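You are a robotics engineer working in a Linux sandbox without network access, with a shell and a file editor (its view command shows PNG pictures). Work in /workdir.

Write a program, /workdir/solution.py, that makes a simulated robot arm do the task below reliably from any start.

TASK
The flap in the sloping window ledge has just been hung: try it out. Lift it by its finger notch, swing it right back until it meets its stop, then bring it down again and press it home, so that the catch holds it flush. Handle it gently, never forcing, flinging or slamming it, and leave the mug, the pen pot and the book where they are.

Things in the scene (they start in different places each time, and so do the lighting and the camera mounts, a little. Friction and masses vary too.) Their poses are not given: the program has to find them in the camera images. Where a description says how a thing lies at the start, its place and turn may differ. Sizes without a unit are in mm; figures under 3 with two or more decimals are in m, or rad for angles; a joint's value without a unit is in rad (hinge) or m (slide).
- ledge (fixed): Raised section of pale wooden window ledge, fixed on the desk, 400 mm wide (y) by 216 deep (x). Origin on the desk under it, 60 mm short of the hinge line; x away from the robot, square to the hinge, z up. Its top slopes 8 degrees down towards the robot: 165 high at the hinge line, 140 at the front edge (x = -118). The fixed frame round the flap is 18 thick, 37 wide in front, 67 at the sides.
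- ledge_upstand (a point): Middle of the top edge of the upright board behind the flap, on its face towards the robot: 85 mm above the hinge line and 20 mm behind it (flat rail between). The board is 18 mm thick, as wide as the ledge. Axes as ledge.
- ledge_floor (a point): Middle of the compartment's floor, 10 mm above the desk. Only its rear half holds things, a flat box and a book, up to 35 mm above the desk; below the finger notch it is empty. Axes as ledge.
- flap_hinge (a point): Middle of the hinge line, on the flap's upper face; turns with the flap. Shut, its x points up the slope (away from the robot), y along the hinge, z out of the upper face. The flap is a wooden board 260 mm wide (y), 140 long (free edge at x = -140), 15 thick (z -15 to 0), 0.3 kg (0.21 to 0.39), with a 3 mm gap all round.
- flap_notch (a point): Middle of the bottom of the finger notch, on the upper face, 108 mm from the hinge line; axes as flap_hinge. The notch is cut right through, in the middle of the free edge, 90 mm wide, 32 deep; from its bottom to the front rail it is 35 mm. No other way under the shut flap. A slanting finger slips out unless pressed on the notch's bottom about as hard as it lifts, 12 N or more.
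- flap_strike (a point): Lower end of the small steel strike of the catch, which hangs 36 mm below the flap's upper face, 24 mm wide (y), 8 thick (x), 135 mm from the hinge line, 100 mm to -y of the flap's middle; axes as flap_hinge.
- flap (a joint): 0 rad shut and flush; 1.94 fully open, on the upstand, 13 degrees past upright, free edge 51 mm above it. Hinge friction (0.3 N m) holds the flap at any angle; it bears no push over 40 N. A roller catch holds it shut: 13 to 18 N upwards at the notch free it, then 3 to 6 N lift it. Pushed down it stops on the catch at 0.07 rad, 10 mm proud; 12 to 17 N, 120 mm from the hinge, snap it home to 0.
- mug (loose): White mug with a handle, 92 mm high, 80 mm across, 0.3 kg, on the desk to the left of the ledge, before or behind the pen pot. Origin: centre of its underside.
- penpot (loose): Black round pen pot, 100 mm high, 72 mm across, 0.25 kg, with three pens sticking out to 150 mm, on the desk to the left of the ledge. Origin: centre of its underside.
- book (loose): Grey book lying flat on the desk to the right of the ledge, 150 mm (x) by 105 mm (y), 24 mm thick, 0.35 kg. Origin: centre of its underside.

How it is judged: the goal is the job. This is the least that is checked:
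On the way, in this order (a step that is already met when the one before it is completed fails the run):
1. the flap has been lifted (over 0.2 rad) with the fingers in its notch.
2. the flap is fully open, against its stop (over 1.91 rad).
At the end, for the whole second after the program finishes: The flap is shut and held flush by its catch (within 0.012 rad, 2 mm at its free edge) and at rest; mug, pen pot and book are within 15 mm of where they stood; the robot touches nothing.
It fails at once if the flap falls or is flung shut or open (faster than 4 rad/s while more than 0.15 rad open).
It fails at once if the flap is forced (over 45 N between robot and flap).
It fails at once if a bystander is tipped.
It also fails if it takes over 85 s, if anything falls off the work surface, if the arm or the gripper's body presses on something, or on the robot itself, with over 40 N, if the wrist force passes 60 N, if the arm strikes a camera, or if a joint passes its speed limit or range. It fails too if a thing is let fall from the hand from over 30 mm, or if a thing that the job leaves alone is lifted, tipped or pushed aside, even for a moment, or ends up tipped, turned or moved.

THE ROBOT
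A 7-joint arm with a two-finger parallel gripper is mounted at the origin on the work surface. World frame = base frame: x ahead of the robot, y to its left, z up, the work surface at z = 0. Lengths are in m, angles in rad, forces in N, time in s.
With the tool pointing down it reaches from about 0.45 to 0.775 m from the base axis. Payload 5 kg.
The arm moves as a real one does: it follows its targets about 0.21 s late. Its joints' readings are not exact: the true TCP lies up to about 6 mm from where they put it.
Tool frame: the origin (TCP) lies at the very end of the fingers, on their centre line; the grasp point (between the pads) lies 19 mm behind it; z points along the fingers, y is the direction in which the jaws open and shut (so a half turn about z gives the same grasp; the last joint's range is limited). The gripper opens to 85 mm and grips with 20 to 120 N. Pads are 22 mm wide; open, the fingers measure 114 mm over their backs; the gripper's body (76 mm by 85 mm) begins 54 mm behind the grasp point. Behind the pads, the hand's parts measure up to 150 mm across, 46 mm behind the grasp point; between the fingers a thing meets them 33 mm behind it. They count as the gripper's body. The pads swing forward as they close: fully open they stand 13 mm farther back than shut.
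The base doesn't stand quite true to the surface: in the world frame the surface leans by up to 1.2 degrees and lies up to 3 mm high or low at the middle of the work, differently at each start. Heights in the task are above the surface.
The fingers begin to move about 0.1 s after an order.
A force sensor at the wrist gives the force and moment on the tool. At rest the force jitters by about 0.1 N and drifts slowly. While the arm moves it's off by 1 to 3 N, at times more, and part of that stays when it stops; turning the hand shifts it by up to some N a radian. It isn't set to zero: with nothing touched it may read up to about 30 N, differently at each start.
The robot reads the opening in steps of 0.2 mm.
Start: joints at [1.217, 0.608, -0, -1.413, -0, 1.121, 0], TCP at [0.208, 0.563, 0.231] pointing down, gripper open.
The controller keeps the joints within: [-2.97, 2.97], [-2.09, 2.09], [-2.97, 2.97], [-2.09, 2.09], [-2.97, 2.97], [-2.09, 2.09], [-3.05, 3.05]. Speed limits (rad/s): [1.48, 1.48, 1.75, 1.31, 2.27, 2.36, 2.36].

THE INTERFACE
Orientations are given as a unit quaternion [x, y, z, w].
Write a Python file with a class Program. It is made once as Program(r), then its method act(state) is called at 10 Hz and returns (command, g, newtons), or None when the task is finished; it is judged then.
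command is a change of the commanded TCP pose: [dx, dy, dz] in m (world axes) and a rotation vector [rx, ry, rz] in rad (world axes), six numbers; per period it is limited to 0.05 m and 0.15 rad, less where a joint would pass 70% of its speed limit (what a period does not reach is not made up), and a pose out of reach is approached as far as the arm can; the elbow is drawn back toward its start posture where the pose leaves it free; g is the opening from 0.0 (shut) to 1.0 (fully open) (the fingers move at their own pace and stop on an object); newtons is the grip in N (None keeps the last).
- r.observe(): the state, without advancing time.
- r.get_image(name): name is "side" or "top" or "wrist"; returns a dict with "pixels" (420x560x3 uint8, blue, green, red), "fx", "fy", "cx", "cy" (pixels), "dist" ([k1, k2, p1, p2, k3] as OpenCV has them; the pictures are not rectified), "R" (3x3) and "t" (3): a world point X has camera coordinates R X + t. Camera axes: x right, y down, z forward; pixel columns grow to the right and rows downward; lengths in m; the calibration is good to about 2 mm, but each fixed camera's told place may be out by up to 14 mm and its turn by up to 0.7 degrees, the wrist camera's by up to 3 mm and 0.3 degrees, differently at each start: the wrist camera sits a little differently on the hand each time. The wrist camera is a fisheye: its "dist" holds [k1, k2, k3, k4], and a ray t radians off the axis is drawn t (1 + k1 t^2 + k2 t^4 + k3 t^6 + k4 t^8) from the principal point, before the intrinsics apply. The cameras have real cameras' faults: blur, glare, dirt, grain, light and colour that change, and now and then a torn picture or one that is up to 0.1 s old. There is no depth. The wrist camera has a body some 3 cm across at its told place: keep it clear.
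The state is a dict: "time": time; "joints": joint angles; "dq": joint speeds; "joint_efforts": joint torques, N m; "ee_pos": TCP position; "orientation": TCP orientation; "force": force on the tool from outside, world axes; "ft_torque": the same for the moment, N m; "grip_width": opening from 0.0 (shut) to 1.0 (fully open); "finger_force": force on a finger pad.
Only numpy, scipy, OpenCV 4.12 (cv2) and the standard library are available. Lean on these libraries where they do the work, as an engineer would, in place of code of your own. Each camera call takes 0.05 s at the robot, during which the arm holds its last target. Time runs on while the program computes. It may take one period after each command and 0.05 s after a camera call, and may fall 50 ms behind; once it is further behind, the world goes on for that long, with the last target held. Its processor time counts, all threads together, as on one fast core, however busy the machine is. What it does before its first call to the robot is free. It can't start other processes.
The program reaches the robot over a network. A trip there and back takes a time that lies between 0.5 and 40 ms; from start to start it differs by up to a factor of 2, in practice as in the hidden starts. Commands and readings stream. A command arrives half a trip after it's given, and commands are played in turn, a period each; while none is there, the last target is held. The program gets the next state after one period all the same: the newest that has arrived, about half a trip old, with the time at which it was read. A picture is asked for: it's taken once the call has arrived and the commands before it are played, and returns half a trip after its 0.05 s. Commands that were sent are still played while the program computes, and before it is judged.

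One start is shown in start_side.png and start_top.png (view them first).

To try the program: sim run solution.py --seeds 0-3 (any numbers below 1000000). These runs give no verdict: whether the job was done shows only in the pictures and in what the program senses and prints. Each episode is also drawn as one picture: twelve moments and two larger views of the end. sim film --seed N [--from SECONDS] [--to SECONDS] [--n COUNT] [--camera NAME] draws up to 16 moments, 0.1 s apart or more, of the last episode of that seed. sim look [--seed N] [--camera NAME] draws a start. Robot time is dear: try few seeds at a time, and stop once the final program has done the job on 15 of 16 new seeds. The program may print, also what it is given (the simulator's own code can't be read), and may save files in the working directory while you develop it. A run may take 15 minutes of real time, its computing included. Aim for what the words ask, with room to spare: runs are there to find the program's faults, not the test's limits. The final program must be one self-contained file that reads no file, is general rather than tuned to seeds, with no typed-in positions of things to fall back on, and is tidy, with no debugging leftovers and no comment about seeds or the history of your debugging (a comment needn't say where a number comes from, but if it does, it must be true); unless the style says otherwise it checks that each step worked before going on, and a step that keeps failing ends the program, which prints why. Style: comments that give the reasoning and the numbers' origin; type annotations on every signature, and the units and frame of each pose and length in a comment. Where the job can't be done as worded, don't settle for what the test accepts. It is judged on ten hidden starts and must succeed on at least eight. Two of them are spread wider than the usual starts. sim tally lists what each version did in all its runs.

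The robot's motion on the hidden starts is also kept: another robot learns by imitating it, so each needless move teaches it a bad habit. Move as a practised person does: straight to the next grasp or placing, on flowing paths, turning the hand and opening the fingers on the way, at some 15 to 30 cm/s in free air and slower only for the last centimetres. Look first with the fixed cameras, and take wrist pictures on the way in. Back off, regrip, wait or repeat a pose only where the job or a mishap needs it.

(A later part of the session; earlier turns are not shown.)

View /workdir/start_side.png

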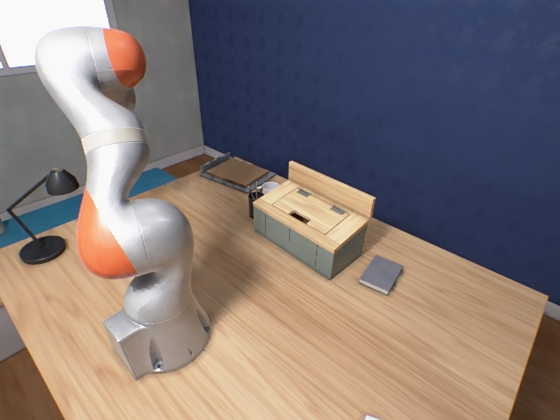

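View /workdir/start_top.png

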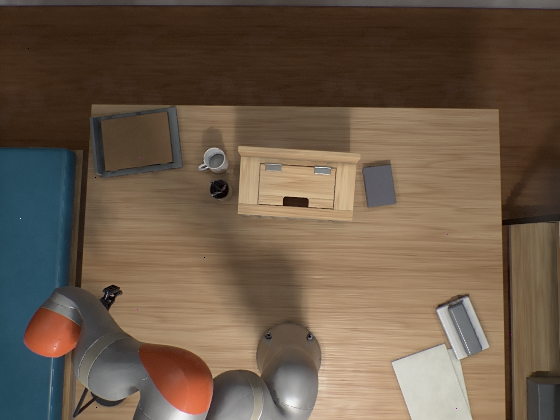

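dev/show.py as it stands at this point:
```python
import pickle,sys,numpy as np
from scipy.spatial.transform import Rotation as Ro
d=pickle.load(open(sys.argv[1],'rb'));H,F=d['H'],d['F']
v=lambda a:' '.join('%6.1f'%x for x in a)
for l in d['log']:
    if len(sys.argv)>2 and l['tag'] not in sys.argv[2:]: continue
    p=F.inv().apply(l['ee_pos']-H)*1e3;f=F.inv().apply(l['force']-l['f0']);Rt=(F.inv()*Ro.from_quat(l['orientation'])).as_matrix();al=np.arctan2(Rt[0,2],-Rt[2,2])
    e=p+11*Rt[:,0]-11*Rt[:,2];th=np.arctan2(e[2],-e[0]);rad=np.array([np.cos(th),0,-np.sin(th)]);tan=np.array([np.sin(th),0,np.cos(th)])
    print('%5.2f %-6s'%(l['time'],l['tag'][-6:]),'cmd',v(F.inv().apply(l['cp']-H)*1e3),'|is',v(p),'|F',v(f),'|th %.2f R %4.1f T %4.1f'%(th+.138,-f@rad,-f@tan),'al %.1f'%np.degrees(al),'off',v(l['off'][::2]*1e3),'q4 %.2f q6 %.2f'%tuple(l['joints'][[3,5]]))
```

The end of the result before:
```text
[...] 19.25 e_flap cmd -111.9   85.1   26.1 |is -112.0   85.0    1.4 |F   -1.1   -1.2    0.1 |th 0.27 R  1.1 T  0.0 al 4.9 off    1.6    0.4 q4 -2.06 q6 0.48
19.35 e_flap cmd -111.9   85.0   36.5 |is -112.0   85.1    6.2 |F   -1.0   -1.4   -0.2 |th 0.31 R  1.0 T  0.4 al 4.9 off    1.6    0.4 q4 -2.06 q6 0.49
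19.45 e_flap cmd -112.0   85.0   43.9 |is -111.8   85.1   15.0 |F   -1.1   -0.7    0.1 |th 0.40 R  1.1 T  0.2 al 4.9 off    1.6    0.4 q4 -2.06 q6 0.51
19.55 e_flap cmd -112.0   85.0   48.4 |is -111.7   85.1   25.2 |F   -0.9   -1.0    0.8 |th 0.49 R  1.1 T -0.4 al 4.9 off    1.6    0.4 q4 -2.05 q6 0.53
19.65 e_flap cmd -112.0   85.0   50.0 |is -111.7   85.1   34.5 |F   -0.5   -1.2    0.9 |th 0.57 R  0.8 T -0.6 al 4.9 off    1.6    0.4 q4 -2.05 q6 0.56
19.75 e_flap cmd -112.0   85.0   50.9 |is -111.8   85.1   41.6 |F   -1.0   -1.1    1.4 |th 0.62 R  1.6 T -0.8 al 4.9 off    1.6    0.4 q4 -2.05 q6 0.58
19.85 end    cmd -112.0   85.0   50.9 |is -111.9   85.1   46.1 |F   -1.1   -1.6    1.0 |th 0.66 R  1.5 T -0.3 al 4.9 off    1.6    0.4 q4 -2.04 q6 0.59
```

```bash
cd /workdir; python3 dev/show.py data/r_bc5f84.pkl enter_notch swing_open step_over press_home | awk 'NR>10' | cut -c1-135; sim film --seed 2 --from 4.5 --to 15 --n 16
```

View /workdir/pics/film_22_2.png

```text
 5.16 _notch cmd -121.9   -0.0  -27.7 |is -122.7   -0.0  -20.6 |F    0.4   -0.5   -0.8 |th 0.07 R -0.4 T  0.9 al 10.0 off   -5.0    0.0
 5.26 _notch cmd -121.9   -0.0  -27.7 |is -122.3   -0.0  -24.5 |F    0.5   -0.3   -0.7 |th 0.03 R -0.4 T  0.8 al 10.0 off   -5.0    0.0
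 5.36 _notch cmd -120.4   -0.0  -27.7 |is -122.1   -0.0  -26.4 |F    0.4   -0.0   -0.4 |th 0.02 R -0.4 T  0.5 al 10.0 off   -3.5    0.0
 5.46 _notch cmd -119.7    0.0  -27.7 |is -122.0    0.0  -27.2 |F    0.2   -0.2   -0.2 |th 0.01 R -0.2 T  0.2 al 10.0 off   -2.8    0.0
 5.56 _notch cmd -119.1   -0.0  -27.7 |is -121.4   -0.0  -27.5 |F    0.5   -0.1   -0.5 |th 0.01 R -0.4 T  0.5 al 10.0 off   -2.2    0.0
 5.66 _notch cmd -118.4   -0.0  -27.7 |is -120.7   -0.0  -27.7 |F    0.3   -0.2   -0.3 |th 0.00 R -0.3 T  0.4 al 10.0 off   -1.5    0.0
 5.76 _notch cmd -117.7   -0.0  -27.7 |is -119.9    0.0  -27.7 |F    0.7   -0.0   -0.1 |th 0.00 R -0.7 T  0.2 al 10.0 off   -0.8    0.0
 5.86 _notch cmd -117.0    0.0  -27.7 |is -119.2   -0.0  -27.7 |F    0.4   -0.2   -0.4 |th 0.00 R -0.4 T  0.4 al 10.0 off   -0.1    0.0
 5.96 _notch cmd -116.3   -0.0  -27.7 |is -118.5   -0.0  -27.8 |F    0.4   -0.2   -0.3 |th 0.00 R -0.3 T  0.4 al 10.0 off    0.7    0.0
 6.06 _notch cmd -116.1   -0.0  -27.7 |is -118.0    0.0  -27.8 |F   -7.6   -0.2    2.9 |th 0.00 R  7.1 T -3.9 al 10.0 off    0.8    0.0
 6.16 _notch cmd -116.3    0.0  -27.7 |is -117.8    0.0  -27.9 |F  -15.5   -0.2    7.5 |th -0.00 R 14.3 T -9.6 al 9.9 off    0.7    0.0
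 6.26 g_open cmd -116.4   -0.0  -26.9 |is -117.6    0.1  -28.0 |F  -20.7    0.2   11.2 |th -0.00 R 18.9 T -14.0 al 9.9 off    0.7    0.
 6.36 g_open cmd -116.6    0.0  -25.9 |is -117.5    0.1  -28.0 |F  -22.5    0.1   12.1 |th -0.00 R 20.6 T -15.1 al 9.9 off    0.6    0.
 6.46 g_open cmd -116.8   -0.0  -24.7 |is -117.6    0.1  -27.7 |F  -20.3   -0.7    3.4 |th 0.00 R 19.6 T -6.1 al 9.9 off    0.5    0.0 
 6.56 g_open cmd -117.0    0.0  -23.3 |is -117.7    0.2  -27.2 |F  -15.5   -2.3  -12.5 |th 0.01 R 17.1 T 10.4 al 9.9 off    0.4   -0.0 
 6.66 g_open cmd -117.4   -0.0  -21.7 |is -117.8    0.2  -26.4 |F  -13.7   -2.5  -15.0 |th 0.01 R 15.5 T 13.2 al 9.9 off    0.2   -0.0 
 6.76 g_open cmd -117.8   -0.0  -19.8 |is -117.9    0.2  -25.2 |F  -13.3   -2.4  -12.3 |th 0.02 R 14.6 T 10.7 al 9.9 off   -0.1   -0.1 
 6.86 g_open cmd -118.3    0.0  -17.6 |is -118.1    0.1  -23.8 |F  -14.0   -2.5   -9.1 |th 0.04 R 14.8 T  7.7 al 9.9 off   -0.5   -0.1 
 6.96 g_open cmd -118.5   -0.0  -15.0 |is -118.3    0.1  -22.1 |F  -12.2   -1.6   -5.0 |th 0.05 R 12.6 T  4.0 al 9.9 off   -0.6   -0.1 
 7.06 g_open cmd -118.6    0.0  -12.1 |is -118.6    0.1  -20.2 |F   -9.9   -1.6   -1.8 |th 0.07 R 10.0 T  1.1 al 9.9 off   -0.7   -0.1 
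 7.16 g_open cmd -118.5   -0.0   -8.8 |is -118.8    0.1  -18.0 |F   -7.1   -1.9   -5.7 |th 0.09 R  7.3 T  5.3 al 9.9 off   -0.7   -0.1 
 7.26 g_open cmd -118.3    0.0   -5.0 |is -118.9   -0.0  -15.4 |F   -5.5   -1.9   -5.7 |th 0.11 R  5.7 T  5.5 al 10.0 off   -0.6   -0.1
 7.36 g_open cmd -117.9   -0.0   -0.6 |is -118.9    0.1  -12.5 |F   -5.4   -1.8   -5.6 |th 0.14 R  5.4 T  5.6 al 10.0 off   -0.6   -0.1
 7.46 g_open cmd -117.2    0.0    4.3 |is -118.8    0.0   -9.2 |F   -5.3   -1.8   -5.3 |th 0.17 R  5.1 T  5.4 al 10.0 off   -0.7   -0.1
 7.56 g_open cmd -116.1    0.0   10.0 |is -118.6   -0.1   -5.4 |F   -4.7   -2.6   -5.4 |th 0.21 R  4.3 T  5.7 al 10.0 off   -0.6   -0.1
 7.66 g_open cmd -114.6   -0.0   16.3 |is -118.2   -0.1   -1.1 |F   -5.4   -2.9   -4.9 |th 0.24 R  4.8 T  5.5 al 10.0 off   -0.6   -0.1
 7.76 g_open cmd -112.4    0.0   23.2 |is -117.5   -0.1    3.8 |F   -5.9   -2.9   -4.6 |th 0.29 R  5.1 T  5.4 al 10.0 off   -0.6   -0.1
 7.86 g_open cmd -109.5    0.0   30.7 |is -116.4   -0.2    9.4 |F   -6.4   -3.7   -4.2 |th 0.34 R  5.5 T  5.4 al 10.0 off   -0.7   -0.1
 7.96 g_open cmd -105.7   -0.0   38.7 |is -114.8   -0.2   15.6 |F   -6.8   -3.8   -3.5 |th 0.40 R  5.6 T  5.2 al 10.0 off   -0.7   -0.1
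 8.06 g_open cmd -100.6    0.0   47.2 |is -112.6   -0.2   22.4 |F   -7.0   -4.5   -3.3 |th 0.46 R  5.6 T  5.4 al 10.0 off   -0.7   -0.1
 8.16 g_open cmd  -94.2    0.0   56.0 |is -109.7   -0.3   29.7 |F   -8.3   -4.7   -2.9 |th 0.54 R  6.6 T  5.9 al 10.0 off   -0.8   -0.1
 8.26 g_open cmd  -86.2   -0.0   65.1 |is -105.9   -0.3   37.6 |F  -10.0   -4.1   -1.0 |th 0.62 R  8.5 T  5.5 al 10.0 off   -0.9    0.0
 8.36 g_open cmd  -76.5   -0.0   73.8 |is -100.9   -0.4   46.0 |F  -10.3   -5.2    0.5 |th 0.71 R  8.9 T  5.1 al 10.0 off   -1.1    0.1
 8.46 g_open cmd  -65.9   -0.0   81.3 |is  -94.5   -0.4   54.7 |F  -12.1   -5.0    2.9 |th 0.80 R 11.3 T  5.2 al 10.0 off   -1.3    0.3
 8.56 g_open cmd  -54.3   -0.0   87.3 |is  -86.7   -0.4   63.4 |F  -12.6   -5.0    5.3 |th 0.91 R 12.7 T  5.0 al 10.0 off   -1.3    0.3
 8.66 g_open cmd  -42.2    0.0   91.8 |is  -77.4   -0.5   71.8 |F  -12.0   -3.3    7.3 |th 1.03 R 13.2 T  4.8 al 10.0 off   -1.3    0.3
 8.76 g_open cmd  -30.8    0.0   94.7 |is  -66.9   -0.5   79.2 |F  -10.0   -2.6    6.9 |th 1.15 R 11.2 T  4.8 al 10.0 off   -1.3    0.3
 8.86 g_open cmd  -19.1    0.0   96.3 |is  -55.7   -0.4   85.3 |F   -7.7   -1.7    5.3 |th 1.26 R  8.1 T  4.7 al 10.0 off   -1.3    0.3
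 8.96 g_open cmd  -10.6   -0.0   96.5 |is  -44.2   -0.3   90.0 |F   -5.0   -1.3    4.2 |th 1.38 R  5.6 T  3.4 al 10.0 off   -1.3    0.3
 9.06 g_open cmd   -4.8    0.0   96.2 |is  -32.6   -0.3   93.2 |F   -4.3    0.2    3.0 |th 1.49 R  3.9 T  3.5 al 10.0 off   -1.3    0.3
 9.16 g_open cmd   -0.8    0.0   95.9 |is  -22.1   -0.2   95.1 |F   -3.3   -0.4    2.3 |th 1.59 R  2.7 T  3.0 al 10.0 off   -1.3    0.3
 9.26 g_open cmd    1.5    0.0   95.6 |is  -13.7   -0.1   95.8 |F   -3.3   -0.1    0.7 |th 1.67 R  0.9 T  3.2 al 10.0 off   -1.3    0.3
 9.36 g_open cmd    2.9   -0.0   95.4 |is   -7.4   -0.1   95.9 |F   -3.2   -0.3   -0.3 |th 1.72 R -0.4 T  3.2 al 10.0 off   -1.3    0.3
 9.46 g_open cmd    3.8    0.0   95.2 |is   -2.9   -0.0   95.7 |F   -3.1   -0.9   -1.1 |th 1.76 R -1.3 T  3.0 al 10.0 off   -1.3    0.3
 9.56 g_open cmd    4.6    0.0   95.1 |is   -0.0   -0.0   95.5 |F   -2.7   -1.3   -0.9 |th 1.79 R -1.1 T  2.6 al 10.0 off   -1.3    0.3
 9.66 g_open cmd    5.3    0.0   95.0 |is    1.8    0.0   95.3 |F   -2.8   -0.5   -1.5 |th 1.81 R -1.7 T  2.7 al 10.0 off   -1.3    0.3
 9.76 g_open cmd    6.1   -0.0   94.8 |is    3.1    0.0   95.1 |F   -2.7   -0.5   -1.1 |th 1.82 R -1.4 T  2.6 al 10.0 off   -1.3    0.3
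 9.86 g_open cmd    6.9    0.0   94.7 |is    4.1    0.0   95.0 |F   -3.2   -0.5   -1.2 |th 1.83 R -1.6 T  3.0 al 10.0 off   -1.3    0.3
 9.96 g_open cmd    7.6    0.0   94.5 |is    4.9    0.0   94.8 |F   -3.0   -0.4   -0.9 |th 1.84 R -1.3 T  2.9 al 10.0 off   -1.3    0.3
10.06 g_open cmd    8.4   -0.0   94.4 |is    5.7    0.0   94.7 |F   -2.9    0.1   -0.6 |th 1.84 R -1.0 T  2.8 al 10.0 off   -1.3    0.3
10.16 g_open cmd    9.2    0.0   94.2 |is    6.5    0.1   94.6 |F   -2.7   -0.0   -0.6 |th 1.85 R -1.0 T  2.6 al 10.0 off   -1.3    0.3
10.26 g_open cmd    9.9   -0.0   94.0 |is    7.3    0.0   94.4 |F   -2.8   -0.5   -0.0 |th 1.86 R -0.5 T  2.7 al 10.0 off   -1.3    0.3
10.36 g_open cmd   10.7   -0.0   93.8 |is    8.1    0.0   94.3 |F   -2.9   -0.2   -0.0 |th 1.87 R -0.5 T  2.8 al 10.0 off   -1.3    0.3
10.46 g_open cmd   11.5   -0.0   93.6 |is    8.9    0.0   94.1 |F   -3.3    0.2    0.3 |th 1.87 R -0.2 T  3.3 al 10.0 off   -1.3    0.3
10.56 g_open cmd   12.2    0.0   93.5 |is    9.6    0.0   93.9 |F   -2.7    0.7    0.5 |th 1.88 R  0.0 T  2.7 al 10.0 off   -1.3    0.3
10.66 g_open cmd   13.0    0.0   93.3 |is   10.4    0.0   93.8 |F   -2.7    0.5    0.6 |th 1.89 R  0.1 T  2.8 al 10.0 off   -1.3    0.3
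10.76 g_open cmd   13.8   -0.0   93.1 |is   11.2    0.0   93.6 |F   -2.6    0.7    0.6 |th 1.90 R  0.1 T  2.7 al 10.0 off   -1.3    0.3
10.86 g_open cmd   14.5    0.0   92.8 |is   12.0    0.0   93.4 |F   -2.2    0.8    1.0 |th 1.90 R  0.5 T  2.4 al 10.0 off   -1.3    0.3
10.96 g_open cmd   15.3    0.0   92.6 |is   12.8    0.0   93.2 |F   -2.5    1.0    1.6 |th 1.91 R  1.0 T  2.8 al 10.0 off   -1.3    0.3
11.06 p_over cmd   10.5    0.1   94.1 |is   13.3    0.1   93.0 |F   -9.4    1.4    7.4 |th 1.92 R  5.3 T 10.7 al 10.0 off   -1.3    0.3
11.16 p_over cmd    5.2    0.1  102.7 |is   13.5    0.1   92.9 |F  -16.0    2.2   14.3 |th 1.92 R 10.7 T 18.7 al 9.9 off   -1.3    0.3 
11.26 p_over cmd    7.0    0.1  119.4 |is   12.8    0.1   93.4 |F    0.6    0.1   -1.5 |th 1.91 R -1.3 T -0.9 al 10.0 off   -1.3    0.3
11.36 p_over cmd   11.4   -1.8  136.6 |is   10.0    0.1   96.9 |F   -0.2    0.2   -1.4 |th 1.88 R -1.4 T -0.0 al 10.0 off   -1.3    0.3
11.46 p_over cmd   19.1   -8.9  150.9 |is    8.1    0.0  105.8 |F   -1.3    0.0   -1.3 |th 1.85 R -1.5 T  1.1 al 10.0 off   -1.3    0.3
11.56 p_over cmd   29.2  -20.8  159.3 |is    9.2   -0.8  119.2 |F   -0.7    0.8   -0.3 |th 1.85 R -0.4 T  0.7 al 10.0 off   -1.3    0.3
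11.66 p_over cmd   39.9  -34.6  163.1 |is   13.4   -3.9  133.7 |F   -0.2    0.3    0.2 |th 1.86 R  0.2 T  0.2 al 10.0 off   -1.3    0.3
11.76 p_over cmd   50.7  -48.8  163.6 |is   20.5  -10.9  146.3 |F   -0.2    0.6    0.1 |th 1.89 R  0.1 T  0.2 al 10.0 off   -1.3    0.3
11.86 p_over cmd   61.5  -62.7  160.5 |is   29.4  -21.2  155.0 |F    0.2    0.6   -0.4 |th 1.93 R -0.3 T -0.3 al 10.0 off   -1.3    0.3
11.96 p_over cmd   71.5  -74.6  152.1 |is   39.4  -33.7  160.0 |F    0.3    0.8   -0.3 |th 1.98 R -0.2 T -0.4 al 10.0 off   -1.3    0.3
12.06 p_over cmd   77.7  -81.4  139.5 |is   49.9  -47.0  161.2 |F   -0.0   -0.2    0.4 |th 2.03 R  0.4 T  0.2 al 10.0 off   -1.3    0.3
12.16 p_over cmd   78.5  -84.2  127.3 |is   60.1  -60.0  158.1 |F    0.7   -0.9    0.6 |th 2.09 R  0.8 T -0.4 al 10.0 off   -1.3    0.3
12.26 p_over cmd   74.2  -84.9  118.8 |is   68.8  -70.7  150.7 |F    1.1   -0.7    1.4 |th 2.15 R  1.8 T -0.4 al 10.0 off   -1.3    0.3
12.36 p_over cmd   68.3  -85.0  115.7 |is   74.2  -77.8  140.3 |F    1.4   -0.8   -0.5 |th 2.21 R  0.2 T -1.5 al 10.0 off   -1.3    0.3
14.56 s_home cmd -111.3  -85.0   16.1 |is -110.4  -85.0   21.2 |F   -1.6    0.7    1.3 |th 0.46 R  1.9 T -0.7 al 10.0 off   -1.3    0.3
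14.66 s_home cmd -111.4  -85.0   15.7 |is -111.0  -85.0   18.6 |F   -1.8    0.8    1.6 |th 0.44 R  2.2 T -1.0 al 10.0 off   -1.3    0.3
14.76 s_home cmd -111.5  -85.0   15.2 |is -111.2  -85.0   17.2 |F   -1.6    1.3    1.9 |th 0.42 R  2.1 T -1.3 al 10.0 off   -1.3    0.3
14.86 s_home cmd -111.5  -85.0   14.7 |is -111.3  -85.0   16.4 |F   -1.4    0.6    1.9 |th 0.42 R  1.9 T -1.5 al 10.0 off   -1.3    0.3
14.96 s_home cmd -111.6  -85.0   14.2 |is -111.4  -85.0   15.8 |F   -1.4    1.2    1.9 |th 0.41 R  1.8 T -1.5 al 10.0 off   -1.3    0.3
15.06 s_home cmd -111.6  -85.0   13.7 |is -111.5  -85.0   15.3 |F   -1.6    0.8    2.0 |th 0.40 R  2.1 T -1.5 al 10.0 off   -1.3    0.3
15.16 s_home cmd -111.6  -85.0   13.2 |is -111.5  -85.0   14.8 |F   -1.3    0.8    2.3 |th 0.40 R  1.9 T -1.8 al 10.0 off   -1.3    0.3
15.26 s_home cmd -111.7  -85.0   12.7 |is -111.6  -85.0   14.3 |F   -1.5    0.9    2.1 |th 0.40 R  2.0 T -1.6 al 10.0 off   -1.3    0.3
15.36 s_home cmd -111.7  -85.0   12.2 |is -111.6  -85.0   13.8 |F   -1.4    0.9    2.2 |th 0.39 R  1.9 T -1.8 al 10.0 off   -1.3    0.3
15.46 s_home cmd -111.8  -85.0   11.7 |is -111.6  -85.0   13.3 |F   -1.4    0.9    1.9 |th 0.39 R  1.8 T -1.5 al 10.0 off   -1.3    0.3
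15.56 s_home cmd -111.8  -85.0   11.2 |is -111.7  -85.0   12.8 |F   -1.1    0.7    2.0 |th 0.38 R  1.5 T -1.7 al 10.0 off   -1.3    0.3
15.66 s_home cmd -111.8  -85.0   10.8 |is -111.7  -85.0   12.3 |F   -1.0    0.6    2.2 |th 0.38 R  1.4 T -1.9 al 10.0 off   -1.3    0.3
15.76 s_home cmd -111.9  -85.0   10.3 |is -111.8  -85.0   11.8 |F   -0.9    0.7    1.8 |th 0.37 R  1.3 T -1.6 al 10.0 off   -1.3    0.3
15.86 s_home cmd -111.9  -85.0    9.8 |is -111.8  -85.0   11.3 |F   -1.2    0.9    1.9 |th 0.37 R  1.6 T -1.6 al 10.0 off   -1.3    0.3
15.96 s_home cmd -111.9  -85.0    9.3 |is -111.9  -85.0   10.8 |F   -1.1    0.7    2.0 |th 0.36 R  1.5 T -1.7 al 10.0 off   -1.3    0.3
16.06 s_home cmd -112.0  -85.0    8.8 |is -111.9  -85.0   10.3 |F   -1.3    0.6    2.0 |th 0.36 R  1.7 T -1.6 al 10.0 off   -1.3    0.3
16.16 s_home cmd -112.0  -85.0    8.3 |is -111.9  -85.0    9.8 |F   -1.2    0.9    1.8 |th 0.35 R  1.6 T -1.5 al 10.0 off   -1.3    0.3
16.26 s_home cmd -112.0  -85.0    7.8 |is -112.0  -85.0    9.4 |F   -1.1    0.7    2.4 |th 0.35 R  1.6 T -2.2 al 10.0 off   -1.3    0.3
16.36 s_home cmd -112.0  -85.0    7.6 |is -112.0  -85.0    8.9 |F   -1.3    0.6    2.3 |th 0.34 R  1.8 T -1.9 al 10.0 off   -1.3    0.3
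16.46 s_home cmd -112.0  -85.0    7.3 |is -112.0  -85.0    8.4 |F   -1.4    0.8    2.2 |th 0.34 R  1.8 T -1.9 al 10.0 off   -1.3    0.3
16.56 s_home cmd -112.1  -85.0    7.1 |is -112.0  -85.0    8.0 |F   -1.6    0.8    2.0 |th 0.34 R  1.9 T -1.7 al 10.0 off   -1.3    0.3
16.66 s_home cmd -112.1  -85.0    6.8 |is -112.0  -85.0    7.7 |F   -1.5    0.8    2.1 |th 0.33 R  1.9 T -1.8 al 10.0 off   -1.3    0.3
16.76 s_home cmd -112.1  -85.0    6.6 |is -112.1  -85.0    7.4 |F   -1.3    0.8    2.1 |th 0.33 R  1.7 T -1.8 al 10.0 off   -1.3    0.3
16.86 s_home cmd -112.1  -85.0    6.3 |is -112.1  -85.0    7.1 |F   -1.6    0.9    2.0 |th 0.33 R  2.0 T -1.7 al 10.0 off   -1.3    0.3
16.96 s_home cmd -112.1  -85.0    6.1 |is -112.1  -85.0    6.9 |F   -2.1    1.4    5.5 |th 0.33 R  3.1 T -5.0 al 10.0 off   -1.3    0.3
17.06 s_home cmd -112.1  -85.0    5.8 |is -112.1  -85.0    6.7 |F   -2.8    2.0    9.1 |th 0.32 R  4.4 T -8.5 al 10.0 off   -1.3    0.3
17.16 s_home cmd -112.1  -85.0    5.6 |is -112.0  -85.0    6.6 |F   -3.4    2.7   12.4 |th 0.32 R  5.6 T -11.6 al 10.0 off   -1.3    0.
17.26 s_home cmd -112.1  -85.0    5.4 |is -112.1  -85.0    6.3 |F   -3.5    2.7   12.3 |th 0.32 R  5.7 T -11.5 al 10.0 off   -1.3    0.
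17.36 s_home cmd -112.1  -85.0    5.1 |is -112.1  -85.0    6.1 |F   -3.6    2.7   12.2 |th 0.32 R  5.7 T -11.3 al 10.0 off   -1.3    0.
17.46 s_home cmd -112.1  -85.0    4.9 |is -112.1  -85.0    5.8 |F   -3.6    2.7   12.0 |th 0.32 R  5.7 T -11.1 al 10.0 off   -1.3    0.
17.56 s_home cmd -112.1  -85.0    4.6 |is -112.1  -85.0    5.6 |F   -3.8    2.9   11.8 |th 0.31 R  5.8 T -11.0 al 10.0 off   -1.3    0.
17.66 s_home cmd -112.1  -85.0    4.4 |is -112.1  -85.0    5.3 |F   -3.7    2.5   11.5 |th 0.31 R  5.6 T -10.7 al 10.0 off   -1.3    0.
17.76 s_home cmd -112.1  -85.0    4.1 |is -112.1  -85.0    5.1 |F   -3.2    2.7   11.0 |th 0.31 R  5.0 T -10.3 al 10.0 off   -1.3    0.
17.86 s_home cmd -112.2  -85.0    3.9 |is -112.1  -85.0    4.8 |F   -3.5    2.6   11.0 |th 0.31 R  5.3 T -10.2 al 10.0 off   -1.3    0.
17.96 s_home cmd -112.2  -85.0    3.6 |is -112.1  -85.0    4.6 |F   -3.4    2.6   10.7 |th 0.30 R  5.1 T -10.0 al 10.0 off   -1.3    0.
18.06 s_home cmd -112.2  -85.0    3.4 |is -112.2  -85.0    4.3 |F   -3.6    2.5    9.9 |th 0.30 R  5.2 T -9.2 al 10.0 off   -1.3    0.3
18.16 s_home cmd -112.2  -85.0    3.1 |is -112.2  -85.0    4.0 |F   -3.4    2.1   10.0 |th 0.30 R  5.0 T -9.3 al 10.0 off   -1.3    0.3
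18.26 s_home cmd -112.2  -85.0    2.9 |is -112.2  -85.0    3.8 |F   -3.2    2.3    9.4 |th 0.30 R  4.7 T -8.7 al 10.0 off   -1.3    0.3
18.36 s_home cmd -112.2  -85.0    2.6 |is -112.2  -85.0    3.5 |F   -3.0    2.4    8.8 |th 0.29 R  4.4 T -8.2 al 10.0 off   -1.3    0.3
18.46 s_home cmd -112.2  -85.0    2.4 |is -112.2  -85.0    3.3 |F   -3.1    2.1    8.2 |th 0.29 R  4.3 T -7.7 al 10.0 off   -1.3    0.3
18.56 s_home cmd -112.2  -85.0    2.2 |is -112.2  -85.0    3.0 |F   -3.1    2.0    7.8 |th 0.29 R  4.2 T -7.3 al 10.0 off   -1.3    0.3
18.66 s_home cmd -112.2  -85.0    1.9 |is -112.2  -85.0    2.8 |F   -3.1    2.0    7.4 |th 0.29 R  4.1 T -6.9 al 10.0 off   -1.3    0.3
18.76 s_home cmd -112.2  -85.0    1.7 |is -112.2  -85.0    2.5 |F   -3.0    2.1    6.7 |th 0.28 R  3.9 T -6.2 al 10.0 off   -1.3    0.3
18.86 s_home cmd -112.2  -85.0    1.4 |is -112.3  -85.0    2.3 |F   -2.9    2.1    6.3 |th 0.28 R  3.7 T -5.8 al 10.0 off   -1.3    0.3
18.96 s_home cmd -112.2  -85.0    1.2 |is -112.3  -84.9    2.0 |F   -2.9    1.9    6.1 |th 0.28 R  3.8 T -5.6 al 10.0 off   -1.3    0.3
19.06 s_home cmd -112.2  -85.0    0.9 |is -112.2  -85.0    1.7 |F   -2.8    1.5    5.6 |th 0.28 R  3.6 T -5.1 al 10.0 off   -1.3    0.3
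19.16 s_home cmd -112.2  -85.0    0.7 |is -112.3  -85.0    1.5 |F   -2.9    1.7    4.7 |th 0.27 R  3.5 T -4.3 al 10.0 off   -1.3    0.3
19.26 s_home cmd -112.2  -85.0    0.4 |is -112.3  -85.0    1.2 |F   -3.0    1.6    4.8 |th 0.27 R  3.6 T -4.4 al 10.0 off   -1.3    0.3
19.36 s_home cmd -112.2  -85.0    0.2 |is -112.3  -85.0    1.0 |F   -3.1    1.3    4.3 |th 0.27 R  3.6 T -3.9 al 10.0 off   -1.3    0.3
19.46 s_home cmd -112.2  -85.0   -0.1 |is -112.3  -84.9    0.7 |F   -2.8    1.5    3.6 |th 0.27 R  3.3 T -3.3 al 10.0 off   -1.3    0.3
19.56 s_home cmd -112.1  -85.0   -0.3 |is -112.2  -84.9    0.5 |F   -2.1    1.3    3.3 |th 0.26 R  2.5 T -3.0 al 10.0 off   -1.3    0.3
19.66 s_home cmd -112.1  -85.0   -0.5 |is -112.2  -84.9    0.2 |F   -2.0    1.1    2.9 |th 0.26 R  2.4 T -2.6 al 10.0 off   -1.3    0.3
19.76 s_home cmd -112.1  -85.0   -0.8 |is -112.2  -85.0   -0.0 |F   -1.3    0.8    2.3 |th 0.26 R  1.6 T -2.1 al 10.0 off   -1.3    0.3
19.86 s_home cmd -112.1  -85.0   -1.0 |is -112.2  -85.0   -0.3 |F   -0.8    0.7    1.9 |th 0.26 R  1.1 T -1.8 al 10.0 off   -1.3    0.3
19.96 s_home cmd -112.1  -85.0   -1.3 |is -112.1  -85.0   -0.5 |F   -0.6    0.5    1.6 |th 0.26 R  0.7 T -1.6 al 10.0 off   -1.3    0.3
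20.06 s_home cmd -112.1  -85.0   -1.5 |is -112.1  -85.0   -0.8 |F   -0.5    0.9    1.5 |th 0.25 R  0.6 T -1.4 al 10.0 off   -1.3    0.3
20.16 s_home cmd -112.1  -85.0   -1.8 |is -112.1  -85.0   -1.0 |F   -0.6    0.6    1.3 |th 0.25 R  0.7 T -1.2 al 10.0 off   -1.3    0.3
20.26 s_home cmd -112.1  -85.0   -2.0 |is -112.1  -85.0   -1.3 |F   -0.7    0.5    1.5 |th 0.25 R  0.8 T -1.4 al 10.0 off   -1.3    0.3
20.36 s_home cmd -112.1  -85.0   -2.3 |is -112.1  -85.0   -1.5 |F   -0.7    0.8    1.7 |th 0.25 R  0.9 T -1.6 al 10.0 off   -1.3    0.3
20.46 s_home cmd -112.1  -85.0   -2.5 |is -112.1  -85.0   -1.7 |F   -1.2    1.2    5.4 |th 0.24 R  1.8 T -5.3 al 10.0 off   -1.3    0.3
20.56 s_home cmd -112.1  -85.0   -2.8 |is -112.1  -85.0   -1.9 |F   -2.7    2.3   10.6 |th 0.24 R  3.8 T -10.2 al 10.0 off   -1.3    0.
20.66 s_home cmd -112.1  -85.0   -3.0 |is -112.0  -85.1   -2.0 |F   -4.0    2.8   15.5 |th 0.24 R  5.6 T -15.0 al 10.0 off   -1.3    0.
20.76 s_home cmd -112.1  -85.0   -3.3 |is -112.0  -85.1   -2.2 |F   -5.2    3.7   20.8 |th 0.24 R  7.3 T -20.2 al 10.0 off   -1.3    0.
20.86 s_home cmd -112.0  -85.1    0.7 |is -112.0  -85.1   -2.3 |F   -6.6    4.5   26.3 |th 0.24 R  9.2 T -25.5 al 10.0 off   -1.3    0.
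picture: /workdir/pics/part_1_2.png
```

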